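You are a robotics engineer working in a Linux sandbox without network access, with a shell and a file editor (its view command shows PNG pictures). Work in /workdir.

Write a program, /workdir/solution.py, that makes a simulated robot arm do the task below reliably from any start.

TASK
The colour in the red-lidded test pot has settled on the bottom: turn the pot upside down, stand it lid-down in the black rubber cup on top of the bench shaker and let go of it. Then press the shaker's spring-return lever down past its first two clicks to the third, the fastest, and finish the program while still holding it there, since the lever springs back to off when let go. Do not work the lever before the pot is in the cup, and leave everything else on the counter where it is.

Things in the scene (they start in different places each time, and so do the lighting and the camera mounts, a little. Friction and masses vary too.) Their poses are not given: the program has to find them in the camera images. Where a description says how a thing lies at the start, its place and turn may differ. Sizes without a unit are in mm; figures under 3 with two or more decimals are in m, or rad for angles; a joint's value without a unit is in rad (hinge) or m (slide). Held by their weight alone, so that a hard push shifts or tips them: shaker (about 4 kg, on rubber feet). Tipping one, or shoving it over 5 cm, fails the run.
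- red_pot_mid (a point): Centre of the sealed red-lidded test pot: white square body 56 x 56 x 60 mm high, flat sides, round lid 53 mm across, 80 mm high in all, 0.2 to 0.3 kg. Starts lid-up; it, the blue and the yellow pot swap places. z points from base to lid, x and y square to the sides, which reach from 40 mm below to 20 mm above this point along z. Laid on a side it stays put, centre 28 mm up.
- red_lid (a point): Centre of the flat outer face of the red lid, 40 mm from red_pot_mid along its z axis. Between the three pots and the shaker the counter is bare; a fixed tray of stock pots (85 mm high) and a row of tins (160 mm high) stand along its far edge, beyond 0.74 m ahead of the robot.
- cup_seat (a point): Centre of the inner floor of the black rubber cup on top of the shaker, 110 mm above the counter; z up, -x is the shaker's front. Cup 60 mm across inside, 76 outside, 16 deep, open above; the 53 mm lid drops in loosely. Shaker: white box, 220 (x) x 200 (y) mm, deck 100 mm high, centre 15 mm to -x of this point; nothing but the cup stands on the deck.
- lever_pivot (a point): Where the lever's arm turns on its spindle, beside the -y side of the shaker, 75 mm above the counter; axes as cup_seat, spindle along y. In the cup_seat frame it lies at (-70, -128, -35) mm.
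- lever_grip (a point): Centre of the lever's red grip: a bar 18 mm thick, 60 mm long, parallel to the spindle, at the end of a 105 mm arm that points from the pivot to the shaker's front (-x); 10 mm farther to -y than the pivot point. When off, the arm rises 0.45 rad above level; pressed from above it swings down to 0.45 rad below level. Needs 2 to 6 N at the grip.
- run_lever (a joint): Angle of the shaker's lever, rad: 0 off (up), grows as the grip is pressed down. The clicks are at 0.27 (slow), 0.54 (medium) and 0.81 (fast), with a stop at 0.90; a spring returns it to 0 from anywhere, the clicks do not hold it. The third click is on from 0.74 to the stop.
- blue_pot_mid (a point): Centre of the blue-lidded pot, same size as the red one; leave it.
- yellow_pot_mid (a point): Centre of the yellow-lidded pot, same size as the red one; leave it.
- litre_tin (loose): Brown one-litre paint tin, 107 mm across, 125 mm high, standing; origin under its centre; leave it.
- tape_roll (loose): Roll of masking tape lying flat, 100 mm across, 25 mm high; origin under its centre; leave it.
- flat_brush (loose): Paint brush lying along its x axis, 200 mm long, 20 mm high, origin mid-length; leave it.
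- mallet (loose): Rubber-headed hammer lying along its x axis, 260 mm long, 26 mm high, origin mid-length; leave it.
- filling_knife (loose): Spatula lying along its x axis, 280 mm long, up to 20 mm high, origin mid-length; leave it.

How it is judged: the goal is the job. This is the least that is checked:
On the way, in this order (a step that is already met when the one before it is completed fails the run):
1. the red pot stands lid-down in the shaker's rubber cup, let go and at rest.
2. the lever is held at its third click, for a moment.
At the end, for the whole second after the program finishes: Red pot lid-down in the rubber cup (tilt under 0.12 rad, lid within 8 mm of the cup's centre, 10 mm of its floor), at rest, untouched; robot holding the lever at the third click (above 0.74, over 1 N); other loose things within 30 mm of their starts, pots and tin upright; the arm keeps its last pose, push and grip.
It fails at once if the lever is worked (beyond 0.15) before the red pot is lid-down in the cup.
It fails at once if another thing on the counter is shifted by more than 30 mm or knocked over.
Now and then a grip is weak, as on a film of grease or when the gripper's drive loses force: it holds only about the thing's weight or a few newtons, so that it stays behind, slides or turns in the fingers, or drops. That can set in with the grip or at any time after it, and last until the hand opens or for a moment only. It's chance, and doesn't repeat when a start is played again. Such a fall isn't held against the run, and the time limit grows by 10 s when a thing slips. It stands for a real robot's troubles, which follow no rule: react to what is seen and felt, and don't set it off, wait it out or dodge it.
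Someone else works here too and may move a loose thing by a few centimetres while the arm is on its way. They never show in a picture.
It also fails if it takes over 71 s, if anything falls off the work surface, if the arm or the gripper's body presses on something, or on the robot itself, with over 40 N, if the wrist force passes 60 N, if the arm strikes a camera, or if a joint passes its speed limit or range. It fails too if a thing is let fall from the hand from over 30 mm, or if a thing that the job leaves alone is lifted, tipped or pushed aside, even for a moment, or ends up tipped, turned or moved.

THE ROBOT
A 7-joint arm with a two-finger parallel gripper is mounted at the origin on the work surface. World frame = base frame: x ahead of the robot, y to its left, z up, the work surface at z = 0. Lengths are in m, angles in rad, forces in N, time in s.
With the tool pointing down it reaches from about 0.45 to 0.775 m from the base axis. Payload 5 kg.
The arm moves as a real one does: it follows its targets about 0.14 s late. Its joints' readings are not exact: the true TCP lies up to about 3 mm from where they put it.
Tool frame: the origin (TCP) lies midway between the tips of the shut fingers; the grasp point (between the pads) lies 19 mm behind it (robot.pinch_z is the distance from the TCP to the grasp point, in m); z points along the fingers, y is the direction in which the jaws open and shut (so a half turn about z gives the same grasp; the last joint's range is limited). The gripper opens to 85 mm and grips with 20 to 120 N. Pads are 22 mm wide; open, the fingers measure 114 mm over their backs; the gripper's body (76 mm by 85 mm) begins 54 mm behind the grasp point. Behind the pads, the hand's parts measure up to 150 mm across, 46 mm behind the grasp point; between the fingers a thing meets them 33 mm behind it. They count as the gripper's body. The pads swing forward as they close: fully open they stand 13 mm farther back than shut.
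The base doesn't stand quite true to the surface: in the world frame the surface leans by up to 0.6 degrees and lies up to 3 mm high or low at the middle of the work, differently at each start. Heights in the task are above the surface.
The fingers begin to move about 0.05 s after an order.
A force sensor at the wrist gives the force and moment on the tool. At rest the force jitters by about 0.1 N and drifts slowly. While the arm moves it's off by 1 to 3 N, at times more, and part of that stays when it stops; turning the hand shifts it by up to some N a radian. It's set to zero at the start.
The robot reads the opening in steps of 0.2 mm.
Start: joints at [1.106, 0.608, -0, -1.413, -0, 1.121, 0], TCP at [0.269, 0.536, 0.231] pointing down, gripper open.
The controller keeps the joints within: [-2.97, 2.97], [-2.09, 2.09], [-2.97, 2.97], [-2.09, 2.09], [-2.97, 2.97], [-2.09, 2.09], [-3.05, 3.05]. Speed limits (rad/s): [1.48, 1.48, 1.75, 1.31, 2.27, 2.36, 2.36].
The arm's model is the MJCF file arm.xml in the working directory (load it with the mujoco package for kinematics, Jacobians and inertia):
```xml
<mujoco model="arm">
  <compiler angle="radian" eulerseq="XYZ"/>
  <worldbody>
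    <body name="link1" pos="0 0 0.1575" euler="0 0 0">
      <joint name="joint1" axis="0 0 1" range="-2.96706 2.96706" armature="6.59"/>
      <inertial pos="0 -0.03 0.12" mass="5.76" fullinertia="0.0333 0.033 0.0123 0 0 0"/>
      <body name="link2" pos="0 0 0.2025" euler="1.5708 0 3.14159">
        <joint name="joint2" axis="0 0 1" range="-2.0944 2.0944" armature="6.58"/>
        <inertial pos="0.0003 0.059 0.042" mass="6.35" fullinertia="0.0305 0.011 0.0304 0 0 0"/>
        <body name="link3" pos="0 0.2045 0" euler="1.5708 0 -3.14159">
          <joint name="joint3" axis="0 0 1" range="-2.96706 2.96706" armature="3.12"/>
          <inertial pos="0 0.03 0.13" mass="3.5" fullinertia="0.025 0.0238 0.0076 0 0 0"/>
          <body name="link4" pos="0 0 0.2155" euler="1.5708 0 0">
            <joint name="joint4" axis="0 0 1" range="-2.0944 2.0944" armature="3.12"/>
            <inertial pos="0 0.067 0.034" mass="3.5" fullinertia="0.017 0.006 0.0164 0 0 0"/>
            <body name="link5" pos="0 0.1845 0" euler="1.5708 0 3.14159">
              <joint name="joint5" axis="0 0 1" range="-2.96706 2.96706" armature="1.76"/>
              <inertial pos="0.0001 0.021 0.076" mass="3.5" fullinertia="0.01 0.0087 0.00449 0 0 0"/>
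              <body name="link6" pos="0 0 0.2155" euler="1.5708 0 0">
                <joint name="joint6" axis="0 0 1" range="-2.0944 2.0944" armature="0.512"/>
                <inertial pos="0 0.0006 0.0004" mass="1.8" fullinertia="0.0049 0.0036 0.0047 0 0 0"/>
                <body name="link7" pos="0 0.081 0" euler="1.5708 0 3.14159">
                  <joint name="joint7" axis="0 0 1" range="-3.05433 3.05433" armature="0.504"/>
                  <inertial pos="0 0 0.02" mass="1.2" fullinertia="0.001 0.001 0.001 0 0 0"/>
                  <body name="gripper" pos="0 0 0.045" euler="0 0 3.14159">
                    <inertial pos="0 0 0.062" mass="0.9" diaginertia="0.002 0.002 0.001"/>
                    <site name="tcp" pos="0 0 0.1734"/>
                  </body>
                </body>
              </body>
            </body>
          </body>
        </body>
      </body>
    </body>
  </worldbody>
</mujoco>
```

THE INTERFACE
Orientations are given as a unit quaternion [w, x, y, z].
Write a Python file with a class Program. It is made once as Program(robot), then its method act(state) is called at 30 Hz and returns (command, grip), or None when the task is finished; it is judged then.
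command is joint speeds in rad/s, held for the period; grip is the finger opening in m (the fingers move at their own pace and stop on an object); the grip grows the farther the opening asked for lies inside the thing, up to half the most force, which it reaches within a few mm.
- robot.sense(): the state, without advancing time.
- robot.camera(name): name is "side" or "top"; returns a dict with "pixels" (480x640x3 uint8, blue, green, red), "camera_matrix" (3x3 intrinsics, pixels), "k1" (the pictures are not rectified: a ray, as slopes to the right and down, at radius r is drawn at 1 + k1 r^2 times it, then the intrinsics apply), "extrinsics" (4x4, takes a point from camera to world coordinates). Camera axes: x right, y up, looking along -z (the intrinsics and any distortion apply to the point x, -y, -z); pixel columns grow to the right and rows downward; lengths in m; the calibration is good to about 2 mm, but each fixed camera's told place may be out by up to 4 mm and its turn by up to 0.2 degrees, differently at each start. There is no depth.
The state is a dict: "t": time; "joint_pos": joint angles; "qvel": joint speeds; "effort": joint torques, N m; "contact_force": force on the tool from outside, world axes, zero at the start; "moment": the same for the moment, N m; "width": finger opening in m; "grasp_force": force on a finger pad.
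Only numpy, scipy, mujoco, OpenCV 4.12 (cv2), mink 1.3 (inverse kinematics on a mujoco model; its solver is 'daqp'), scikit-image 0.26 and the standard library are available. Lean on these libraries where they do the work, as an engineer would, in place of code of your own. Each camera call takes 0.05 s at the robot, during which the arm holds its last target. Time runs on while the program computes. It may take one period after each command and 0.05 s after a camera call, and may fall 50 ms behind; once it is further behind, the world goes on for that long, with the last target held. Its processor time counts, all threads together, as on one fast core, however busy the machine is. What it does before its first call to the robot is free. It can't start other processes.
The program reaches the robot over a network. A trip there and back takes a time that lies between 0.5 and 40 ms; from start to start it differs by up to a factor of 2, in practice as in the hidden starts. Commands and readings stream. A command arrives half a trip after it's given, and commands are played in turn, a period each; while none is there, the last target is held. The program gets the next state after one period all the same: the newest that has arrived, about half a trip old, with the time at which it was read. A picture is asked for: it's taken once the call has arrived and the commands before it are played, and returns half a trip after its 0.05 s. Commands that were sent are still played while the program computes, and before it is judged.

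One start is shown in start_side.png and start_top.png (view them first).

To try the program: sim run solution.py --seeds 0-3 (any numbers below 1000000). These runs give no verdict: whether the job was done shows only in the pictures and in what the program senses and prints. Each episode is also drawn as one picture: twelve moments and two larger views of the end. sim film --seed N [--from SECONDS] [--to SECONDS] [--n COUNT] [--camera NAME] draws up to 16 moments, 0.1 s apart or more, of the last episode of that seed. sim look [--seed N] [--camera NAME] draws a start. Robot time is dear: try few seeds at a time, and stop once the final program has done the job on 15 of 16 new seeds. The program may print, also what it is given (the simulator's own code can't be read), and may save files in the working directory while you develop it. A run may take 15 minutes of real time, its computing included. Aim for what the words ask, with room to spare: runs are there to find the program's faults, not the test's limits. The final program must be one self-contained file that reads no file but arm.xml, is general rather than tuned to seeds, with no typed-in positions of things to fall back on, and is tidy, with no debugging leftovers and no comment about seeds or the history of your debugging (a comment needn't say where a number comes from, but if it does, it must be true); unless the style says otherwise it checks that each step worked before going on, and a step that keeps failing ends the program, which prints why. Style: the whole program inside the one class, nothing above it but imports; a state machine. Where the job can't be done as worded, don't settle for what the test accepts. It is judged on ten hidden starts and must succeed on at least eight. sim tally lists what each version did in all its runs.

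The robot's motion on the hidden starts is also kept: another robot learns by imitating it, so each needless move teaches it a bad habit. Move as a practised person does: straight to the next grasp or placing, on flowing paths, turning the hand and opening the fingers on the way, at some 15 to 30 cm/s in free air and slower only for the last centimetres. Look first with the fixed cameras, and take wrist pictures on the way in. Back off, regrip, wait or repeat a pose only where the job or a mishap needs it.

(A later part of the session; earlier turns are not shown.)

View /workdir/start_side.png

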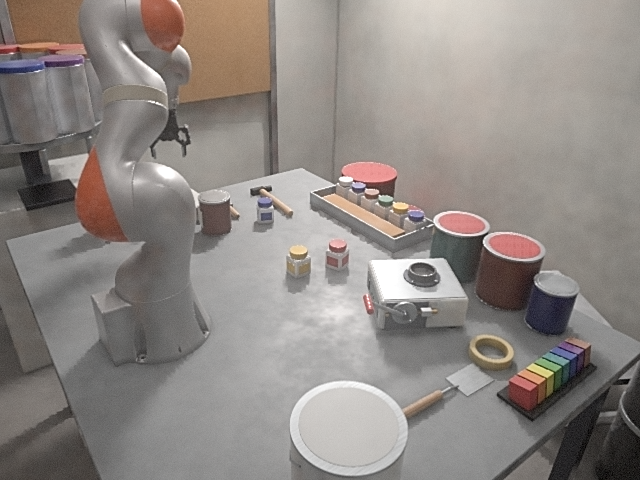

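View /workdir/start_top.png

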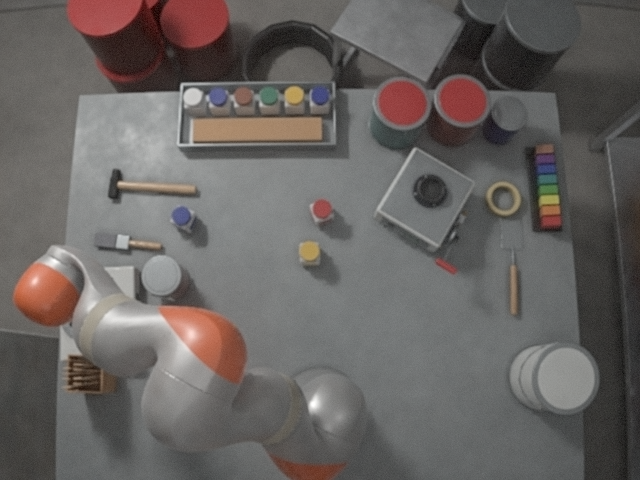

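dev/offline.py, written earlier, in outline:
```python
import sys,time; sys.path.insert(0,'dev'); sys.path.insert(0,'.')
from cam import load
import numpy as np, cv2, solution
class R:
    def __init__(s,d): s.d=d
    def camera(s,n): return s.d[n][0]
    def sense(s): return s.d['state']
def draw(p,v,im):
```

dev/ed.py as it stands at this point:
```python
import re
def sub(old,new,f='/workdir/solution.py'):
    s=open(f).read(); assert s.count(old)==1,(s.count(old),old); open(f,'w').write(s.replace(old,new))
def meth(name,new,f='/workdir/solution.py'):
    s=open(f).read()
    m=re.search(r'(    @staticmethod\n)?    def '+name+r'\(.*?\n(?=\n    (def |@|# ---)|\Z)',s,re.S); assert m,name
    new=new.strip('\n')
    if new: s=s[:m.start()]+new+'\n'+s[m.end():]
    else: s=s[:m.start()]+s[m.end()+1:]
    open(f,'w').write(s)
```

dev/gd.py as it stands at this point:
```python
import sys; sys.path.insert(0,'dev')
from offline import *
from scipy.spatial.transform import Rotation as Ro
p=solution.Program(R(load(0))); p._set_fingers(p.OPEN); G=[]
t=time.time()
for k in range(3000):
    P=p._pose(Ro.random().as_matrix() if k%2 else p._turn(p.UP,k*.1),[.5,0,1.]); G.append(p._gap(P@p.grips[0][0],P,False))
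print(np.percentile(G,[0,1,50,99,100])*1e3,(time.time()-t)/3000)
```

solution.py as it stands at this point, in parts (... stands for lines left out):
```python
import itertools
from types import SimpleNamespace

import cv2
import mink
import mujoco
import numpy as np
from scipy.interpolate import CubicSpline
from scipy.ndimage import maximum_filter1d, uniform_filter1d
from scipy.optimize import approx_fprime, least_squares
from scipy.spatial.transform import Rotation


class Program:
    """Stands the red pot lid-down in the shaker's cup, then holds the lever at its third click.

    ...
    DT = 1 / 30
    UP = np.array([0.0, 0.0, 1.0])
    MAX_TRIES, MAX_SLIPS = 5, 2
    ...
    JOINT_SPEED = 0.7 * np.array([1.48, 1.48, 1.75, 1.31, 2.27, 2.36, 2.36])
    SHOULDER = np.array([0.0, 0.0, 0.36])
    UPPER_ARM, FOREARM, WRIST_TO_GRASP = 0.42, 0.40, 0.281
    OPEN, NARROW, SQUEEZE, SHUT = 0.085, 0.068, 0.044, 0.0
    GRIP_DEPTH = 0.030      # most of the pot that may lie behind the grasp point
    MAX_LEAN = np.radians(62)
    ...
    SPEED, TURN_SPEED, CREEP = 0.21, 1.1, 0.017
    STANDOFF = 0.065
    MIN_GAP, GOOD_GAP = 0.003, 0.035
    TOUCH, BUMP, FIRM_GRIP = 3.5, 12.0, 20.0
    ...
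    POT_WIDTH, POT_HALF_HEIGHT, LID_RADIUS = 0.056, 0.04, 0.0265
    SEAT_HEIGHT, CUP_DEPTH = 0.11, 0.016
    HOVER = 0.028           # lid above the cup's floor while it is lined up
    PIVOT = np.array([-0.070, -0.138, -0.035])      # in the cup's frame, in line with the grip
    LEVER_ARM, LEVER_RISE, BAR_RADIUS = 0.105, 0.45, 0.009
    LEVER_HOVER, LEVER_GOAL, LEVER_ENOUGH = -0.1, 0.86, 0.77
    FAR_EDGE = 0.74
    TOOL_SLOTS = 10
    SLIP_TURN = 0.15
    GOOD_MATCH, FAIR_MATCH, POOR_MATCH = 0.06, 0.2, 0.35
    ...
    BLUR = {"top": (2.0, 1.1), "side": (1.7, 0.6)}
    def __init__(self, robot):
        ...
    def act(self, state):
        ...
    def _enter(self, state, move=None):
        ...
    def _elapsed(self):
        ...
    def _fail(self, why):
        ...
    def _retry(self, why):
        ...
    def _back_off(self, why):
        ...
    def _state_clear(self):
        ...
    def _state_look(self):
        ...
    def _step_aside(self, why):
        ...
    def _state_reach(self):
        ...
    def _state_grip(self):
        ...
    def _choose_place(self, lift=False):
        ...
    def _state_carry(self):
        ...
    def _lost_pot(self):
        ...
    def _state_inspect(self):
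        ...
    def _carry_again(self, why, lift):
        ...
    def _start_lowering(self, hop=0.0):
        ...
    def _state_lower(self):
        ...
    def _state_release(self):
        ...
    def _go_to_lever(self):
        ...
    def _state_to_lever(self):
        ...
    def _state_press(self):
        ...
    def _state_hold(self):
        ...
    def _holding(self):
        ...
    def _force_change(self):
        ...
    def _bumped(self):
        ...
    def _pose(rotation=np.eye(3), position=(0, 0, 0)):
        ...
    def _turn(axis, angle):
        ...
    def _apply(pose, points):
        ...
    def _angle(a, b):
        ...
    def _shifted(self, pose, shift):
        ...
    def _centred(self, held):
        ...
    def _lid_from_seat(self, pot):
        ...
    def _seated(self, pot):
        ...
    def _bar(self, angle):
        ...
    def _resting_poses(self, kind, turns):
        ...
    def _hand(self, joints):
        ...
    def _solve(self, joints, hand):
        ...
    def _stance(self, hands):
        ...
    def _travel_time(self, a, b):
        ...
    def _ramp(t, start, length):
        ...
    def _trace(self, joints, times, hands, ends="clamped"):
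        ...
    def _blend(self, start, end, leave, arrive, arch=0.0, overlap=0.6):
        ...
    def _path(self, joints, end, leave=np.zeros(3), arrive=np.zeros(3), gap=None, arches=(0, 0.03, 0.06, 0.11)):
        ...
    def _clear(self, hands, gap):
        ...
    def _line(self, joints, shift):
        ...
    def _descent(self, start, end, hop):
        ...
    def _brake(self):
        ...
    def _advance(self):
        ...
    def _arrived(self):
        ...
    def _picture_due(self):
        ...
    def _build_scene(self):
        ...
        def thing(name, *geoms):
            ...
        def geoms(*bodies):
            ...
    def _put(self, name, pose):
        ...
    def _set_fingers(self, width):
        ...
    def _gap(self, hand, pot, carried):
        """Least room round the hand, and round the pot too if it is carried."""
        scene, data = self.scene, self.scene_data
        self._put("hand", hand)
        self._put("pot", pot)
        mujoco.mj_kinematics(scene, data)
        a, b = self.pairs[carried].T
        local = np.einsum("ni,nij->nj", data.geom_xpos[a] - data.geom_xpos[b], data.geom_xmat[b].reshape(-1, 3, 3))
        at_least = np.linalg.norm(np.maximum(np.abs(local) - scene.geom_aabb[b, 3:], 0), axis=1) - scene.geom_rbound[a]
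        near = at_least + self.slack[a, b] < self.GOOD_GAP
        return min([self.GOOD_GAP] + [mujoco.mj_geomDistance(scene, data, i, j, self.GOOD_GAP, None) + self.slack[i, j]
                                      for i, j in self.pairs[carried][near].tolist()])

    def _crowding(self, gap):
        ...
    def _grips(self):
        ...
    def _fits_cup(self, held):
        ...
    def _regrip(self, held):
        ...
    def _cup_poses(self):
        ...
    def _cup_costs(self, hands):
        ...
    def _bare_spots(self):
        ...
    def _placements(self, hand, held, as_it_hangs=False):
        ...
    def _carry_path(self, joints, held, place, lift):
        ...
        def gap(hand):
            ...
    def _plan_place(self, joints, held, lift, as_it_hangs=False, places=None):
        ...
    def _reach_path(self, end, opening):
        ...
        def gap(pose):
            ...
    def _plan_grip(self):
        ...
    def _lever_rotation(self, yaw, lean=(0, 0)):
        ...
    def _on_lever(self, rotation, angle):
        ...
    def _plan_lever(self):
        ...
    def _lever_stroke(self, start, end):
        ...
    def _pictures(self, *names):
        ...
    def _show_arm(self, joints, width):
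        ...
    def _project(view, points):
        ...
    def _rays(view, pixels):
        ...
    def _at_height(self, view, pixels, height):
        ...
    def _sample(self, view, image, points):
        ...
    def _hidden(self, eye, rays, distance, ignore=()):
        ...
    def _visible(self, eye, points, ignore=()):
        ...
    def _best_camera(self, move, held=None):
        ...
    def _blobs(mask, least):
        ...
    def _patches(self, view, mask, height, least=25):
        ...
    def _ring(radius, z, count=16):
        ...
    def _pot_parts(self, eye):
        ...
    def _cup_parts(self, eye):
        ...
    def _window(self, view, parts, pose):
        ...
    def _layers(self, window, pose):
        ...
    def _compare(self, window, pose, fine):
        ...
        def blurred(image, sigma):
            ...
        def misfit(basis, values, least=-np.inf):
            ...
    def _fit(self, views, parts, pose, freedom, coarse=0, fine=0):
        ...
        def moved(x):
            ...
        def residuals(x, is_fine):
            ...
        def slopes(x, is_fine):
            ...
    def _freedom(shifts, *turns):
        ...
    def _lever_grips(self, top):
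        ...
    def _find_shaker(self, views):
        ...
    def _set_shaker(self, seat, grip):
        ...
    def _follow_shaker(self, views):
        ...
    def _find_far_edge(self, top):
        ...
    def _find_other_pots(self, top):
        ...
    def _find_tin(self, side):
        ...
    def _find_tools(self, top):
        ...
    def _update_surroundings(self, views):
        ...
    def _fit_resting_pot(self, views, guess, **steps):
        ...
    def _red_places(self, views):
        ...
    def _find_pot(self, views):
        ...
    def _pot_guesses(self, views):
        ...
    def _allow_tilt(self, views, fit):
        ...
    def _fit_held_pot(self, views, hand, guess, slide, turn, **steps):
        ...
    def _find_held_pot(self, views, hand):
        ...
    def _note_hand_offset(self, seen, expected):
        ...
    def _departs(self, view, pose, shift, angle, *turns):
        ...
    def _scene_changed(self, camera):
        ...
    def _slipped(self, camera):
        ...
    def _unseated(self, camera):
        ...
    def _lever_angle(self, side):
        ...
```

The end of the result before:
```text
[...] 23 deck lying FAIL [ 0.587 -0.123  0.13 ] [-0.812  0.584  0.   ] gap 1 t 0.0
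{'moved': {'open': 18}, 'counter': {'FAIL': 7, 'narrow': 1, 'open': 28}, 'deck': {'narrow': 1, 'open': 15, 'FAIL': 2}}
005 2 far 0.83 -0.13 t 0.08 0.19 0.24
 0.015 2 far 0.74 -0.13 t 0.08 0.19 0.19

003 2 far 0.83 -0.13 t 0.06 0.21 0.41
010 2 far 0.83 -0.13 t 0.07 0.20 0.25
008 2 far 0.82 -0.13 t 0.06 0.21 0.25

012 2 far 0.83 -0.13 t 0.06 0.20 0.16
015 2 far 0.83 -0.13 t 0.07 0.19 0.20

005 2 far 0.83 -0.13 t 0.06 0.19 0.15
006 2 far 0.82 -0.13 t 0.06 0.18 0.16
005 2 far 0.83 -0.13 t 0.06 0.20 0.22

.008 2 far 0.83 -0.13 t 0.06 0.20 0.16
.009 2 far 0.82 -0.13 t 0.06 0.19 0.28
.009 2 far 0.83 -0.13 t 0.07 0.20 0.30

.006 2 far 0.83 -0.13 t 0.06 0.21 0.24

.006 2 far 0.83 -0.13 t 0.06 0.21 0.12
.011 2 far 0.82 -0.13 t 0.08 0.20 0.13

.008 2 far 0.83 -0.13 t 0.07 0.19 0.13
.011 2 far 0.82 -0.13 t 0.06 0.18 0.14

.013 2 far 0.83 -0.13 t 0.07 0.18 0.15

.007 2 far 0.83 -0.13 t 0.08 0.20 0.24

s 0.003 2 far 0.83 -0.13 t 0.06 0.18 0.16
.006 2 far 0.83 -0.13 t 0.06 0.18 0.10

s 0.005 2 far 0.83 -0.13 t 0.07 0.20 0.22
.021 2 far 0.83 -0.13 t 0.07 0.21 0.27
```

```bash
cd /workdir; cat > dev/gd2.py <<'E'
import sys; sys.path.insert(0,'dev')
from offline import *
import mujoco
from scipy.spatial.transform import Rotation as Ro
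for eps in (0,1e-3,1e-2):
  for tol,it in((1e-6,35),(1e-4,35),(1e-8,100)):
    p=solution.Program(R(load(0))); p._set_fingers(p.OPEN); G=[]; p.scene.opt.ccd_tolerance=tol; p.scene.opt.ccd_iterations=it
    w=p._pose(p._turn([.5,.3,.8],eps),np.array([.03,.05,.02])*eps)
    for k in range(4000):
        P=p._pose(Ro.random().as_matrix() if k%2 else p._turn(p.UP,k*.1),[.5,0,1.]); g=p.grips[(k//2)%len(p.grips)][0]
        G.append(p._gap(P@g@w,P,False))
    G=np.array(G);print(eps,tol,G.min(),np.mean(G<.016),np.mean(G>.028))
# random pairs against dense sampling
p=solution.Program(R(load(0))); m,d=p.scene,p.scene_data; rng=np.random.default_rng(0); bad=0;n=0
from scipy.optimize import minimize
def sd(g,x):
    l=(x-d.geom_xpos[g])@d.geom_xmat[g].reshape(3,3); s=m.geom_size[g]
    if m.geom_type[g]==6: c=np.clip(l,-s,s)
    elif m.geom_type[g]==5: r=np.hypot(*l[:2]); c=np.r_[l[:2]*min(1,s[0]/(r+1e-12)),np.clip(l[2],-s[1],s[1])]
    else: c=l*min(1,s[0]/np.linalg.norm(l))
    return d.geom_xpos[g]+d.geom_xmat[g].reshape(3,3)@c
H=np.flatnonzero(m.geom_bodyid==m.body('hand').id); O=np.flatnonzero(np.isin(m.geom_bodyid,[m.body(x).id for x in('shaker','blue')]))
p._put('shaker',p._pose(position=[0,0,.11])); p._put('blue',p._pose(position=[.2,0,0])); E=[]
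while len(E)<1500:
    p._put('hand',p._pose(Ro.random().as_matrix(),rng.uniform([-.2,-.2,0],[.3,.2,.25]))); mujoco.mj_kinematics(m,d); a,b=rng.choice(H),rng.choice(O)
    x=d.geom_xpos[a]
    for k in range(6): y=sd(b,x); x=sd(a,y)
    if not .003<np.linalg.norm(x-y)<.035: continue
    for k in range(150): y=sd(b,x); x=sd(a,y)
    if np.linalg.norm(x-y)>.003: E.append(mujoco.mj_geomDistance(m,d,a,b,.035,None)-np.linalg.norm(x-y))
print(np.percentile(E,[0,1,5,50,99,100])*1e3)
E
python dev/gd2.py
```

```text
0 1e-06 -0.002499999999999959 0.28775 0.0
0 0.0001 -0.015055612829384939 0.29375 0.0
0 1e-08 -0.002499999999999959 0.33375 0.0
0.001 1e-06 -0.0024388086900669764 0.36925 0.0
0.001 0.0001 -0.002436267937264494 0.37025 0.0
0.001 1e-08 -0.013486731791565593 0.416 0.0
0.01 1e-06 -0.0018610184499055285 0.372 0.0
0.01 0.0001 0.012 0.36775 0.0
0.01 1e-08 -0.003059178203151087 0.42375 0.0
[-34.704 -25.335  -0.      0.      0.      0.   ]
/workdir/dev/gd2.py:20: RuntimeWarning: divide by zero encountered in scalar divide
  else: c=l*min(1,s[0]/np.linalg.norm(l))
```

```bash
cd /workdir; cat > dev/gd3.py <<'E'
exec(open('dev/gd2.py').read().split('for eps')[0]); s=open('dev/gd2.py').read(); exec(s[s.index('# random'):s.index('while len')])
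import collections
def test(gen,N):
  C=collections.defaultdict(list)
  while sum(map(len,C.values()))<N:
    a,b=gen()
    x=d.geom_xpos[a]
    for k in range(6): y=sd(b,x); x=sd(a,y)
    if not .003<np.linalg.norm(x-y)<.035: continue
    for k in range(100): y=sd(b,x); x=sd(a,y)
    t=np.linalg.norm(x-y)
    if t<.003: continue
    ft=np.zeros(6); r=[mujoco.mj_geomDistance(m,d,a,b,.035,None),mujoco.mj_geomDistance(m,d,b,a,.035,None),mujoco.mj_geomDistance(m,d,a,b,1.,ft)]
    m.opt.disableflags|=mujoco.mjtDisableBit.mjDSBL_NATIVECCD; r.append(mujoco.mj_geomDistance(m,d,a,b,.035,None)); m.opt.disableflags=0
    C[m.geom_type[a],m.geom_type[b]].append(np.array(r+[max(r[0],r[1]),max(r[0],r[3])])-t)
  for k,v in C.items(): v=np.array(v); print(k,len(v),'low',np.mean(v<-.002,0),'high',np.mean(v>.002,0))
def g1():
    p._put('hand',p._pose(Ro.random().as_matrix(),rng.uniform([-.2,-.2,0],[.3,.2,.25]))); mujoco.mj_kinematics(m,d); return rng.choice(H),rng.choice(O)
Pg=np.flatnonzero(m.geom_bodyid==m.body('pot').id); p._set_fingers(.085)
def g2():
    P=p._pose(p._turn(p.UP,rng.uniform(0,6)),[.5,0,1.]); p._put('pot',P); p._put('hand',P@p.grips[rng.integers(len(p.grips))][0]); mujoco.mj_kinematics(m,d); return rng.choice(H),rng.choice(Pg)
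test(g1,1200);test(g2,1200)
E
python dev/gd3.py 2>&1 | grep -v -i -E "warn|else:"
```

```text
(np.int32(6), np.int32(5)) 388 low [0.   0.   0.   0.09 0.   0.  ] high [0. 0. 0. 0. 0. 0.]
(np.int32(6), np.int32(6)) 625 low [0.078 0.078 0.078 0.069 0.078 0.   ] high [0.   0.   0.   0.04 0.   0.04]
(np.int32(5), np.int32(5)) 40 low [0.    0.    0.    0.125 0.    0.   ] high [0. 0. 0. 0. 0. 0.]
(np.int32(5), np.int32(6)) 64 low [0.    0.    0.    0.094 0.    0.   ] high [0. 0. 0. 0. 0. 0.]
(np.int32(2), np.int32(6)) 56 low [0. 0. 0. 0. 0. 0.] high [0. 0. 0. 0. 0. 0.]
(np.int32(2), np.int32(5)) 27 low [0. 0. 0. 0. 0. 0.] high [0. 0. 0. 0. 0. 0.]
(np.int32(6), np.int32(5)) 471 low [0. 0. 0. 0. 0. 0.] high [0. 0. 0. 0. 0. 0.]
(np.int32(6), np.int32(6)) 729 low [0.067 0.067 0.067 0.    0.067 0.   ] high [0.    0.    0.    0.015 0.    0.015]
```

```bash
cd /workdir; cat > dev/gd4.py <<'E'
import mujoco,numpy as np,itertools
from scipy.spatial.transform import Rotation as Ro
V=' '.join(map(str,np.array(list(itertools.product((-1,1),repeat=3))).ravel()))
m=mujoco.MjModel.from_xml_string(f'''<mujoco><asset><mesh name="c" vertex="{V}" scale=".014 .075 .0325"/></asset><worldbody><geom type="box" size=".028 .028 .03"/><body mocap="true"><geom type="box" size=".014 .075 .0325"/><geom type="mesh" mesh="c"/></body></worldbody></mujoco>''');d=mujoco.MjData(m)
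rng=np.random.default_rng(0);E=[]
def sd(g,x):
    R=d.geom_xmat[g].reshape(3,3); return d.geom_xpos[g]+R@np.clip((x-d.geom_xpos[g])@R,-m.geom_size[g],m.geom_size[g])
while len(E)<2500:
    d.mocap_pos[0]=rng.uniform(-.1,.1,3); d.mocap_quat[0]=(Ro.random() if len(E)%2 else Ro.from_euler('y',rng.integers(8)*np.pi/4)).as_quat(scalar_first=True); mujoco.mj_kinematics(m,d); x=d.geom_xpos[1]
    for k in range(60): y=sd(0,x); x=sd(1,y)
    t=np.linalg.norm(x-y)
    if .003<t<.035: E.append([t,mujoco.mj_geomDistance(m,d,1,0,.035,None),mujoco.mj_geomDistance(m,d,2,0,.035,None)])
E=np.array(E); e=E[:,1:]-E[:,:1]; print(np.mean(e<-.002,0),np.mean(e>.002,0),E[e[:,0]<-.002][:5])
E
python dev/gd4.py
```

```text
[0.088  0.0804] [0. 0.] [[0.02609774 0.         0.02609774]
 [0.032412   0.         0.032412  ]
 [0.01551962 0.         0.01551963]
 [0.0110129  0.         0.0110129 ]
 [0.01991705 0.         0.        ]]
```

```bash
cd /workdir; cat > dev/e12.py <<'E'
from ed import *
sub('''        return min([self.GOOD_GAP] + [mujoco.mj_geomDistance(scene, data, i, j, self.GOOD_GAP, None) + self.slack[i, j]
                                      for i, j in self.pairs[carried][near].tolist()])
''','''        return min([self.GOOD_GAP] + [self._distance(i, j) + self.slack[i, j] for i, j in zip(a[near], b[near])])

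    def _distance(self, a, b):
        scene, data = self.scene, self.scene_data
        distance = mujoco.mj_geomDistance(scene, data, a, b, self.GOOD_GAP, None)
        if distance == 0 and scene.geom_type[a] == scene.geom_type[b] == mujoco.mjtGeom.mjGEOM_BOX:
            # MuJoCo can answer exactly nought for boxes that are apart.
            axes = np.hstack([data.geom_xmat[a].reshape(3, 3), -data.geom_xmat[b].reshape(3, 3)])
            sizes = np.concatenate([scene.geom_size[a], scene.geom_size[b]])
            nearest = lsq_linear(axes, data.geom_xpos[b] - data.geom_xpos[a], (-sizes, sizes), "bvls")
            return np.linalg.norm(nearest.fun)
        return distance
''')
sub('approx_fprime, least_squares','approx_fprime, least_squares, lsq_linear')
E
cd dev; python e12.py; cd ..; python dev/gd.py
export OMP_NUM_THREADS=1; for k in 0 1 2 3; do python dev/mc.py $k > dev/mc$k.txt & done; wait; cat dev/mc?.txt;  python dev/offline.py | cut -c1-135 | sed 's/zmax.*trav//'
```

```text
[-2.5 22.  22.  22.  22. ] 0.0001263884703318278
4 counter lying FAIL [ 0.6   -0.082  0.028] [0.88  0.475 0.   ] gap 2 t 0.0
{'moved': {'open': 18}, 'counter': {'narrow': 2, 'FAIL': 1, 'open': 33}, 'deck': {'open': 18}}
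5 counter lying FAIL [0.5   0.1   0.028] [-0.204  0.979  0.   ] gap 5 t 0.0
17 counter lying FAIL [ 0.672 -0.032  0.028] [-0.885 -0.467  0.   ] gap 19 t 0.0
21 counter lying FAIL [0.513 0.114 0.028] [0.876 0.483 0.   ] gap 23 t 0.1
21 deck upright FAIL [ 0.431 -0.108  0.14 ] [0. 0. 1.] gap 1 t 0.1
21 counter lying FAIL [0.575 0.048 0.028] [-0.609  0.793  0.   ] gap 4 t 0.0
{'moved': {'open': 18}, 'counter': {'open': 31, 'FAIL': 4, 'narrow': 1}, 'deck': {'open': 11, 'FAIL': 1, 'narrow': 6}}
14 counter lying FAIL [0.517 0.025 0.028] [0.932 0.362 0.   ] gap 16 t 0.0
14 counter lying FAIL [0.462 0.105 0.028] [ 0.584 -0.812  0.   ] gap 7 t 0.0
22 counter lying open [ 0.509 -0.099  0.028] [-0.703 -0.711  0.   ] gap 5 t 2.5
{'moved': {'open': 18}, 'counter': {'open': 31, 'narrow': 3, 'FAIL': 2}, 'deck': {'open': 18}}
7 counter lying FAIL [0.672 0.139 0.028] [ 0.597 -0.803  0.   ] gap 9 t 0.0
15 counter lying FAIL [ 0.639 -0.131  0.028] [-0.996  0.085  0.   ] gap 3 t 0.0
19 counter lying FAIL [ 0.679 -0.275  0.028] [0.382 0.924 0.   ] gap 22 t 0.0
19 counter lying FAIL [ 0.67  -0.232  0.028] [ 0.339 -0.941  0.   ] gap 4 t 0.0
23 counter lying FAIL [0.614 0.013 0.028] [0.258 0.966 0.   ] gap 20 t 0.3
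23 counter lying FAIL [0.535 0.058 0.028] [ 0.211 -0.977  0.   ] gap 12 t 0.1
23 counter upright FAIL [ 0.612 -0.011  0.04 ] [0. 0. 1.] gap 35 t 0.1
{'moved': {'open': 17, 'narrow': 1}, 'counter': {'open': 28, 'FAIL': 7, 'narrow': 1}, 'deck': {'open': 14, 'narrow': 4}}
0 cup [ 0.541 -0.226  0.109] pot [0.594 0.147 0.041] mis 0.005 2 far 0.83 -0.13 t 0.07 0.18 0.25
    reach T=2.7 v 0.32 at [0.595 0.162 0.05 ] lean az   86 tilt 45 gap 12  [0.6 0.6 0.  0.5 0.6 0.5 0.7] top
    carry T=3.5 v 0.70 at [0.621 0.103 0.058] lean az   86 tilt 45 gap 35  [0.1 0.1 0.  0.1 0.1 0.1 3.1] side
     replan 0.05
    reach T=1.7 v 0.72 at [0.619 0.075 0.034] lean az  -94 tilt 45 gap 12  [0.6 0.4 0.  0.5 1.6 0.9 1.6] []
    carry T=2.3 v 0.70 at [ 0.544 -0.22   0.196] lean az   60 tilt 45 gap 12  [0.1 0.5 0.  0.2 1.7 0.5 1.5] []
    lever T=1.8 v 0.63 at [ 0.365 -0.356  0.158] lean az  -44 tilt  0 gap  0  [0.7 0.4 0.  0.5 0.7 0.6 0.3] side
1 cup [ 0.538 -0.256  0.108] pot [ 0.511 -0.005  0.037] mis 0.015 2 far 0.74 -0.13 t 0.07 0.19 0.24
    reach T=3.0 v 0.26 at [0.512 0.01  0.047] lean az   89 tilt 45 gap 12  [0.7 0.4 0.  0.2 0.8 0.2 0.6] top
    carry T=2.3 v 0.72 at [0.583 0.175 0.057] lean az  -71 tilt 45 gap 35  [0.4 0.5 0.  0.4 1.6 0.7 1.8] side
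     replan 0.05
    reach T=1.8 v 0.71 at [0.574 0.202 0.033] lean az  109 tilt 45 gap 12  [0.7 0.4 0.  0.4 1.6 0.9 1.7] []
    carry T=4.0 v 0.58 at [ 0.541 -0.25   0.195] lean az   60 tilt 45 gap 12  [0.8 0.3 0.  0.3 0.4 0.6 3. ] []
    lever T=1.8 v 0.70 at [ 0.413 -0.439  0.157] lean az -165 tilt  9 gap  0  [0.8 0.3 0.  0.2 0.9 0.6 0.4] side
2 cup [ 0.58  -0.308  0.11 ] pot [0.658 0.033 0.042] mis 0.003 2 far 0.83 -0.13 t 0.06 0.19 0.15
    reach T=3.2 v 0.36 at [0.647 0.044 0.051] lean az  134 tilt 45 gap 12  [0.8 0.4 0.  0.4 1.4 0.5 0.9] top
    carry T=3.9 v 0.59 at [0.619 0.021 0.059] lean az   94 tilt 45 gap 35  [0.2 0.4 0.  0.5 0.8 0.7 3.2] side
     replan 0.05
    reach T=1.7 v 0.71 at [ 0.621 -0.007  0.035] lean az  -86 tilt 45 gap 12  [0.7 0.4 0.  0.4 1.6 0.9 1.6] []
    carry T=2.2 v 0.70 at [ 0.584 -0.302  0.197] lean az   60 tilt 45 gap 12  [0.1 0.5 0.  0.3 1.5 0.4 1.4] []
    lever T=1.9 v 0.71 at [ 0.364 -0.334  0.159] lean az  -43 tilt  0 gap  0  [0.6 0.5 0.  0.7 0.7 0.7 0.4] side
3 cup [ 0.626 -0.266  0.11 ] pot [0.501 0.366 0.035] mis 0.010 2 far 0.83 -0.13 t 0.07 0.19 0.24
    reach T=2.2 v 0.58 at [0.515 0.359 0.045] lean az  -27 tilt 45 gap 12  [0.8 0.7 0.  0.7 0.6 0.6 0.7] top
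    carry T=2.3 v 0.70 at [0.536 0.262 0.059] lean az  113 tilt 45 gap 35  [0.4 0.6 0.  0.6 1.3 0.8 1.7] side
     replan 0.06
    reach T=1.8 v 0.71 at [0.547 0.237 0.034] lean az  -67 tilt 45 gap 12  [0.7 0.4 0.  0.4 1.6 0.9 1.7] []
    carry T=3.1 v 0.45 at [ 0.629 -0.26   0.196] lean az   60 tilt 45 gap 12  [0.2 0.6 0.  0.6 1.5 0.5 1.4] []
    lever T=1.7 v 0.66 at [ 0.502 -0.449  0.158] lean az -165 tilt  9 gap  0  [0.7 0.3 0.  0.4 0.9 0.6 0.3] side
4 cup [ 0.605 -0.226  0.111] pot [0.562 0.154 0.04 ] mis 0.008 2 far 0.82 -0.13 t 0.06 0.20 0.26
    reach T=2.6 v 0.34 at [0.565 0.169 0.049] lean az   77 tilt 45 gap 12  [0.6 0.6 0.  0.5 0.5 0.6 0.6] top
    carry T=2.5 v 0.71 at [0.504 0.086 0.06 ] lean az  -63 tilt 45 gap 35  [0.7 0.7 0.  0.7 1.2 1.  2. ] side
     replan 0.05
    reach T=2.2 v 0.73 at [0.491 0.111 0.035] lean az  117 tilt 45 gap 12  [0.8 0.5 0.  0.5 1.7 1.1 2.1] []
    carry T=3.9 v 0.51 at [ 0.607 -0.219  0.197] lean az   75 tilt 45 gap 12  [0.7 0.2 0.  0.6 0.5 0.6 2.7] []
    lever T=2.0 v 0.58 at [ 0.451 -0.384  0.159] lean az -175 tilt  9 gap  0  [0.7 0.3 0.  0.3 1.  0.6 0.3] side
5 cup [ 0.516 -0.255  0.11 ] pot [0.566 0.228 0.044] mis 0.012 2 far 0.83 -0.13 t 0.05 0.19 0.14
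    reach T=2.3 v 0.49 at [0.568 0.243 0.053] lean az   83 tilt 45 gap 12  [0.5 0.7 0.  0.7 0.5 0.7 0.7] top
    carry T=3.3 v 0.70 at [0.618 0.154 0.059] lean az  103 tilt 45 gap 35  [0.1 0.3 0.  0.4 0.3 0.4 3. ] side
     replan 0.06
    reach T=1.7 v 0.71 at [0.624 0.126 0.035] lean az  -77 tilt 45 gap 12  [0.6 0.4 0.  0.4 1.6 0.8 1.6] []
    carry T=2.6 v 0.57 at [ 0.52  -0.249  0.197] lean az   60 tilt 45 gap 12  [0.1 0.6 0.  0.3 1.5 0.3 1.5] []
    lever T=2.0 v 0.54 at [ 0.313 -0.333  0.159] lean az  -47 tilt  0 gap  0  [0.7 0.5 0.  0.5 0.7 0.7 0.5] side
6 cup [ 0.541 -0.261  0.111] pot [0.625 0.29  0.04 ] mis 0.015 2 far 0.83 -0.13 t 0.07 0.20 0.17
    reach T=2.3 v 0.45 at [0.612 0.297 0.049] lean az  152 tilt 45 gap 12  [0.4 0.4 0.  0.3 1.3 0.5 0.9] top
    carry T=3.9 v 0.57 at [0.622 0.298 0.06 ] lean az  112 tilt 45 gap 35  [0.2 0.4 0.  0.7 0.7 0.7 3.2] side
     replan 0.06
    reach T=1.6 v 0.71 at [0.632 0.272 0.036] lean az  -68 tilt 45 gap 12  [0.6 0.4 0.  0.4 1.6 0.8 1.3] []
    carry T=3.2 v 0.39 at [ 0.546 -0.256  0.198] lean az   45 tilt 45 gap 12  [0.3 0.7 0.  0.4 1.4 0.4 1.4] []
    lever T=1.7 v 0.65 at [ 0.408 -0.434  0.16 ] lean az  -47 tilt  0 gap  0  [0.7 0.4 0.  0.4 0.6 0.7 0.3] side
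7 cup [ 0.575 -0.251  0.111] pot [0.518 0.457 0.044] mis 0.005 2 far 0.83 -0.13 t 0.06 0.19 0.16
    reach T=2.6 v 0.40 at [0.522 0.442 0.053] lean az  -75 tilt 45 gap 12  [0.8 0.5 0.  0.2 1.1 0.4 0.9] top
    carry T=2.4 v 0.71 at [0.575 0.277 0.06 ] lean az  125 tilt 45 gap 35  [0.3 0.4 0.  0.1 2.  0.5 1.4] side
     replan 0.06
    reach T=1.7 v 0.72 at [0.591 0.254 0.035] lean az  -55 tilt 45 gap 12  [0.6 0.4 0.  0.4 1.6 0.9 1.6] []
    carry T=3.0 v 0.43 at [ 0.578 -0.245  0.197] lean az   60 tilt 45 gap 12  [0.2 0.6 0.  0.4 1.4 0.4 1.5] []
    lever T=1.8 v 0.60 at [ 0.404 -0.386  0.16 ] lean az  -44 tilt  0 gap  0  [0.7 0.4 0.  0.5 0.7 0.6 0.3] side
8 cup [ 0.554 -0.141  0.109] pot [0.632 0.032 0.037] mis 0.006 2 far 0.82 -0.13 t 0.06 0.18 0.15
    reach T=3.2 v 0.34 at [0.635 0.047 0.046] lean az   78 tilt 45 gap 12  [0.8 0.7 0.  0.6 0.7 0.5 0.8] top
    carry T=2.3 v 0.71 at [0.624 0.131 0.058] lean az  -62 tilt 45 gap 35  [0.4 0.5 0.  0.5 1.3 0.7 1.6] side
     replan 0.06
    reach T=1.8 v 0.71 at [0.611 0.155 0.034] lean az  118 tilt 45 gap 12  [0.6 0.4 0.  0.5 1.6 0.9 1.6] []
    carry T=4.0 v 0.59 at [ 0.556 -0.135  0.196] lean az   75 tilt 45 gap 12  [0.5 0.3 0.  0.3 0.5 0.6 3.1] []
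    lever T=2.1 v 0.51 at [ 0.364 -0.248  0.158] lean az  -34 tilt  0 gap  0  [0.7 0.5 0.  0.5 0.8 0.7 0.5] side
9 cup [ 0.581 -0.169  0.11 ] pot [0.483 0.042 0.038] mis 0.005 2 far 0.83 -0.13 t 0.06 0.20 0.27
    reach T=2.8 v 0.24 at [0.484 0.057 0.047] lean az   87 tilt 45 gap 12  [0.6 0.4 0.  0.2 0.7 0.2 0.6] top
    carry T=2.6 v 0.71 at [0.465 0.104 0.059] lean az  -53 tilt 45 gap 35  [0.6 0.6 0.  0.4 1.3 0.8 2.2] side
     replan 0.05
    reach T=2.5 v 0.73 at [0.449 0.126 0.035] lean az  127 tilt 45 gap 12  [0.8 0.5 0.  0.5 1.8 1.2 2.3] []
    carry T=4.0 v 0.49 at [ 0.583 -0.162  0.197] lean az   75 tilt 45 gap 12  [0.7 0.2 0.  0.7 0.6 0.7 2.7] []
    lever T=2.1 v 0.49 at [ 0.391 -0.276  0.159] lean az  -35 tilt  0 gap  0  [0.7 0.4 0.  0.5 0.8 0.6 0.5] side
10 cup [ 0.548 -0.287  0.111] pot [0.669 0.087 0.042] mis 0.008 2 far 0.83 -0.13 t 0.06 0.20 0.18
    reach T=3.0 v 0.24 at [0.665 0.101 0.051] lean az  107 tilt 45 gap 12  [0.7 0.6 0.  0.2 0.9 0.3 0.9] top
    carry T=2.2 v 0.72 at [0.623 0.145 0.06 ] lean az  -73 tilt 45 gap 35  [0.5 0.5 0.  0.3 1.6 0.6 1.4] side
     replan 0.05
    reach T=1.7 v 0.71 at [0.614 0.171 0.035] lean az  107 tilt 45 gap 12  [0.6 0.4 0.  0.4 1.6 0.8 1.5] []
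    carry T=4.0 v 0.58 at [ 0.552 -0.281  0.197] lean az   60 tilt 45 gap 12  [0.7 0.3 0.  0.3 0.4 0.6 3.1] []
    lever T=1.9 v 0.59 at [ 0.367 -0.407  0.159] lean az  -48 tilt  0 gap  0  [0.7 0.4 0.  0.4 0.7 0.6 0.3] side
11 cup [ 0.584 -0.085  0.11 ] pot [0.485 0.06  0.039] mis 0.009 2 far 0.82 -0.13 t 0.06 0.19 0.24
    reach T=2.7 v 0.25 at [0.483 0.075 0.048] lean az   97 tilt 45 gap 12  [0.6 0.4 0.  0.3 0.8 0.2 0.6] top
    carry T=3.5 v 0.70 at [0.459 0.204 0.059] lean az   97 tilt 45 gap 35  [0.2 0.2 0.  0.2 0.2 0.2 3.2] side
     replan 0.05
    reach T=2.2 v 0.73 at [0.462 0.177 0.035] lean az  -83 tilt 45 gap 12  [0.8 0.5 0.  0.4 1.7 1.1 2.1] []
    carry T=2.4 v 0.71 at [ 0.586 -0.078  0.197] lean az   75 tilt 45 gap 12  [0.2 0.6 0.  0.6 1.8 0.6 1.8] []
    lever T=1.7 v 0.68 at [ 0.474 -0.273  0.159] lean az  -30 tilt  0 gap  0  [0.7 0.4 0.  0.3 0.7 0.6 0.2] side
12 cup [ 0.584 -0.109  0.111] pot [0.494 0.068 0.037] mis 0.009 2 far 0.83 -0.13 t 0.06 0.19 0.26
    reach T=2.7 v 0.26 at [0.497 0.083 0.046] lean az   76 tilt 45 gap 12  [0.6 0.5 0.  0.2 0.6 0.4 0.5] top
    carry T=2.5 v 0.71 at [0.504 0.203 0.06 ] lean az  -64 tilt 45 gap 35  [0.4 0.5 0.  0.4 1.4 0.7 2. ] side
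     replan 0.05
    reach T=2.0 v 0.71 at [0.492 0.228 0.035] lean az  116 tilt 45 gap 12  [0.7 0.4 0.  0.4 1.7 1.  1.9] []
    carry T=3.9 v 0.56 at [ 0.585 -0.102  0.197] lean az   75 tilt 45 gap 12  [0.6 0.2 0.  0.3 0.3 0.6 2.9] []
    lever T=2.0 v 0.55 at [ 0.418 -0.251  0.159] lean az  -31 tilt  0 gap  0  [0.7 0.4 0.  0.5 0.7 0.7 0.4] side
13 cup [ 0.609 -0.232  0.109] pot [0.537 0.205 0.04 ] mis 0.006 2 far 0.83 -0.13 t 0.06 0.20 0.33
    reach T=2.3 v 0.32 at [0.537 0.22  0.049] lean az   92 tilt 45 gap 12  [0.4 0.6 0.  0.4 0.6 0.5 0.7] top
    carry T=2.5 v 0.71 at [0.503 0.079 0.058] lean az  -68 tilt 45 gap 35  [0.8 0.7 0.  0.6 1.3 1.  2. ] side
     replan 0.05
    reach T=2.2 v 0.73 at [0.493 0.105 0.034] lean az  112 tilt 45 gap 12  [0.8 0.5 0.  0.4 1.7 1.1 2.1] []
    carry T=3.9 v 0.53 at [ 0.611 -0.226  0.196] lean az   75 tilt 45 gap 12  [0.7 0.2 0.  0.6 0.4 0.5 2.7] []
    lever T=2.1 v 0.46 at [ 0.418 -0.337  0.158] lean az  -39 tilt  0 gap  0  [0.6 0.4 0.  0.4 0.8 0.5 0.6] side
14 cup [ 0.592 -0.107  0.11 ] pot [0.627 0.197 0.038] mis 0.006 2 far 0.83 -0.13 t 0.06 0.20 0.14
    reach T=2.6 v 0.44 at [0.627 0.212 0.047] lean az   90 tilt 45 gap 12  [0.5 0.7 0.  0.8 0.6 0.6 0.8] top
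    carry T=2.2 v 0.71 at [0.63  0.189 0.059] lean az  -70 tilt 45 gap 35  [0.6 0.6 0.  0.6 1.4 0.8 1.5] side
     replan 0.05
    reach T=1.7 v 0.71 at [0.621 0.215 0.034] lean az  110 tilt 45 gap 12  [0.6 0.4 0.  0.4 1.6 0.8 1.5] []
    carry T=4.0 v 0.58 at [ 0.596 -0.101  0.196] lean az   60 tilt 45 gap 12  [0.5 0.3 0.  0.4 0.5 0.8 3.2] []
    lever T=1.7 v 0.71 at [ 0.53  -0.319  0.158] lean az -147 tilt  9 gap  0  [0.7 0.4 0.  0.4 0.8 0.7 0.5] side
15 cup [ 0.55  -0.245  0.108] pot [0.632 0.233 0.042] mis 0.011 2 far 0.82 -0.13 t 0.07 0.19 0.13
    reach T=2.9 v 0.51 at [0.636 0.218 0.051] lean az  -75 tilt 45 gap 12  [1.1 0.6 0.  0.4 0.8 0.3 0.9] top
    carry T=2.2 v 0.71 at [0.618 0.164 0.057] lean az  105 tilt 45 gap 35  [0.5 0.5 0.  0.3 1.6 0.6 1.4] side
     replan 0.05
    reach T=1.7 v 0.71 at [0.625 0.137 0.033] lean az  -75 tilt 45 gap 12  [0.6 0.4 0.  0.4 1.6 0.8 1.5] []
    carry T=2.6 v 0.56 at [ 0.553 -0.239  0.195] lean az   60 tilt 45 gap 12  [0.1 0.6 0.  0.3 1.5 0.4 1.5] []
    lever T=2.1 v 0.57 at [ 0.34  -0.304  0.157] lean az  -42 tilt  0 gap  0  [0.6 0.5 0.  0.7 0.7 0.7 0.6] side
16 cup [ 0.556 -0.059  0.111] pot [0.429 0.436 0.038] mis 0.008 2 far 0.83 -0.13 t 0.06 0.17 0.09
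    reach T=1.9 v 0.71 at [0.442 0.442 0.05 ] lean az   26 tilt 35 gap 12  [0.4 0.8 0.  1.  0.2 0.8 0.3] side
    carry T=2.6 v 0.71 at [0.533 0.47  0.06 ] lean az  126 tilt 55 gap 35  [0.3 0.7 0.  0.8 1.  0.9 1.9] side
     replan 0.05
    reach T=1.7 v 0.70 at [0.551 0.445 0.036] lean az  -54 tilt 45 gap 12  [0.6 0.5 0.  0.6 1.7 0.9 1.2] []
    carry T=3.1 v 0.45 at [ 0.559 -0.053  0.198] lean az   60 tilt 45 gap 12  [0.2 0.6 0.  0.4 1.4 0.5 1.5] []
    lever T=1.7 v 0.71 at [ 0.418 -0.228  0.16 ] lean az  -29 tilt  0 gap  0  [0.7 0.5 0.  0.7 0.6 0.8 0.3] side
17 cup [ 0.538 -0.312  0.11 ] pot [0.431 0.355 0.042] mis 0.011 2 far 0.82 -0.13 t 0.06 0.18 0.15
    reach T=1.9 v 0.71 at [0.446 0.359 0.051] lean az   12 tilt 45 gap 12  [0.6 0.8 0.  0.9 0.2 0.9 0.3] side
    carry T=2.6 v 0.70 at [0.577 0.256 0.059] lean az  112 tilt 45 gap 35  [0.2 0.6 0.  0.6 1.  0.8 2. ] side
     replan 0.05
    reach T=1.7 v 0.71 at [0.587 0.231 0.035] lean az  -68 tilt 45 gap 12  [0.6 0.4 0.  0.4 1.6 0.8 1.6] []
    carry T=3.3 v 0.42 at [ 0.541 -0.306  0.197] lean az   60 tilt 45 gap 12  [0.3 0.6 0.  0.3 1.6 0.3 1.4] []
    lever T=1.9 v 0.64 at [ 0.32  -0.327  0.159] lean az  -46 tilt  0 gap  0  [0.6 0.5 0.  0.6 0.8 0.7 0.4] side
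18 cup [ 0.57  -0.234  0.111] pot [0.438 0.274 0.043] mis 0.013 2 far 0.83 -0.13 t 0.07 0.18 0.18
    reach T=2.2 v 0.48 at [0.453 0.27  0.052] lean az  -18 tilt 45 gap 12  [0.8 0.6 0.  0.4 0.4 0.6 0.5] side
    carry T=2.5 v 0.70 at [0.578 0.255 0.06 ] lean az  102 tilt 45 gap 35  [0.4 0.6 0.  0.5 1.1 0.7 1.9] side
     replan 0.05
    reach T=1.7 v 0.72 at [0.584 0.228 0.036] lean az  -78 tilt 45 gap 12  [0.6 0.4 0.  0.4 1.6 0.9 1.6] []
    carry T=2.9 v 0.51 at [ 0.573 -0.228  0.198] lean az   60 tilt 45 gap 12  [0.1 0.6 0.  0.3 1.6 0.5 1.5] []
    lever T=1.8 v 0.63 at [ 0.407 -0.379  0.16 ] lean az  -43 tilt  0 gap  0  [0.7 0.4 0.  0.4 0.7 0.6 0.3] side
19 cup [ 0.508 -0.281  0.109] pot [0.444 0.089 0.042] mis 0.007 2 far 0.83 -0.13 t 0.07 0.19 0.20
    reach T=2.9 v 0.47 at [0.459 0.086 0.051] lean az  -13 tilt 45 gap 12  [1.1 0.5 0.  0.6 0.2 0.6 0.2] side
    carry T=2.7 v 0.71 at [0.537 0.008 0.058] lean az  107 tilt 45 gap 35  [0.3 0.6 0.  0.6 1.3 0.9 2.3] side
     replan 0.05
    reach T=2.1 v 0.72 at [ 0.545 -0.019  0.034] lean az  -73 tilt 45 gap 12  [0.7 0.5 0.  0.5 1.7 1.1 2. ] []
    carry T=2.2 v 0.70 at [ 0.512 -0.275  0.196] lean az   60 tilt 45 gap 12  [0.2 0.6 0.  0.2 1.4 0.4 1.7] []
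    lever T=2.1 v 0.54 at [ 0.303 -0.353  0.158] lean az  -49 tilt  0 gap  0  [0.7 0.4 0.  0.5 0.8 0.6 0.5] side
20 cup [ 0.569 -0.203  0.111] pot [ 0.613 -0.026  0.038] mis 0.003 2 far 0.83 -0.13 t 0.06 0.17 0.17
    reach T=3.3 v 0.27 at [ 0.613 -0.011  0.047] lean az   92 tilt 45 gap 12  [0.8 0.5 0.  0.3 0.9 0.2 0.8] top
    carry T=2.3 v 0.71 at [0.62  0.068 0.06 ] lean az  -88 tilt 45 gap 35  [0.5 0.5 0.  0.2 1.7 0.6 1.6] side
     replan 0.05
    reach T=1.7 v 0.71 at [0.619 0.096 0.035] lean az   92 tilt 45 gap 12  [0.7 0.4 0.  0.4 1.6 0.9 1.6] []
    carry T=3.8 v 0.61 at [ 0.572 -0.197  0.197] lean az   60 tilt 45 gap 12  [0.5 0.3 0.  0.2 0.3 0.5 3.1] []
    lever T=2.1 v 0.64 at [ 0.365 -0.279  0.159] lean az  -38 tilt  0 gap  0  [0.6 0.5 0.  0.7 0.7 0.8 0.6] side
21 cup [ 0.514 -0.14   0.109] pot [0.632 0.308 0.033] mis 0.006 2 far 0.83 -0.13 t 0.06 0.17 0.12
    reach T=2.3 v 0.51 at [0.618 0.313 0.042] lean az  160 tilt 45 gap 12  [0.4 0.4 0.  0.3 1.4 0.5 0.9] top
    carry T=3.9 v 0.58 at [0.616 0.308 0.058] lean az  120 tilt 45 gap 35  [0.2 0.4 0.  0.6 0.8 0.7 3.1] side
     replan 0.06
    reach T=2.2 v 0.72 at [0.629 0.284 0.034] lean az  -60 tilt 45 gap 12  [0.7 0.6 0.  0.5 1.6 0.8 1.3] top
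    carry T=2.8 v 0.54 at [ 0.518 -0.135  0.196] lean az   45 tilt 45 gap 12  [0.1 0.6 0.  0.5 1.3 0.5 1.6] []
    lever T=1.7 v 0.71 at [ 0.374 -0.308  0.158] lean az  -39 tilt  0 gap  0  [0.7 0.5 0.  0.6 0.5 0.8 0.3] side
22 cup [ 0.569 -0.248  0.11 ] pot [ 0.522 -0.042  0.037] mis 0.005 2 far 0.83 -0.13 t 0.06 0.20 0.24
    reach T=3.3 v 0.31 at [ 0.529 -0.029  0.047] lean az   61 tilt 45 gap 12  [0.9 0.5 0.  0.5 0.6 0.4 0.6] top
    carry T=3.3 v 0.70 at [0.538 0.081 0.059] lean az  101 tilt 45 gap 35  [0.3 0.4 0.  0.4 0.4 0.5 3. ] side
     replan 0.05
    reach T=2.0 v 0.71 at [0.544 0.054 0.035] lean az  -79 tilt 45 gap 12  [0.7 0.4 0.  0.4 1.7 1.  1.9] []
    carry T=2.2 v 0.71 at [ 0.572 -0.242  0.197] lean az   60 tilt 45 gap 12  [0.1 0.6 0.  0.4 1.5 0.5 1.6] []
    lever T=1.8 v 0.64 at [ 0.411 -0.399  0.159] lean az  -44 tilt  0 gap  0  [0.7 0.4 0.  0.4 0.7 0.6 0.2] side
23 cup [ 0.543 -0.177  0.111] pot [0.58  0.34  0.035] mis 0.021 2 far 0.83 -0.13 t 0.07 0.21 0.13
    reach T=2.5 v 0.61 at [0.591 0.33  0.044] lean az  -41 tilt 45 gap 12  [0.9 0.8 0.  0.9 0.6 0.6 0.9] top
    carry T=2.2 v 0.71 at [0.576 0.311 0.06 ] lean az  119 tilt 45 gap 35  [0.5 0.6 0.  0.6 1.4 0.8 1.5] side
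     replan 0.05
    reach T=1.7 v 0.71 at [0.589 0.287 0.035] lean az  -61 tilt 45 gap 12  [0.6 0.4 0.  0.4 1.6 0.8 1.5] []
    carry T=2.9 v 0.46 at [ 0.546 -0.171  0.197] lean az   60 tilt 45 gap 12  [0.2 0.6 0.  0.3 1.4 0.4 1.5] []
    lever T=2.1 v 0.59 at [ 0.34  -0.264  0.159] lean az -109 tilt 11 gap  0  [0.8 0.5 0.  0.6 0.9 0.7 0.4] side
```

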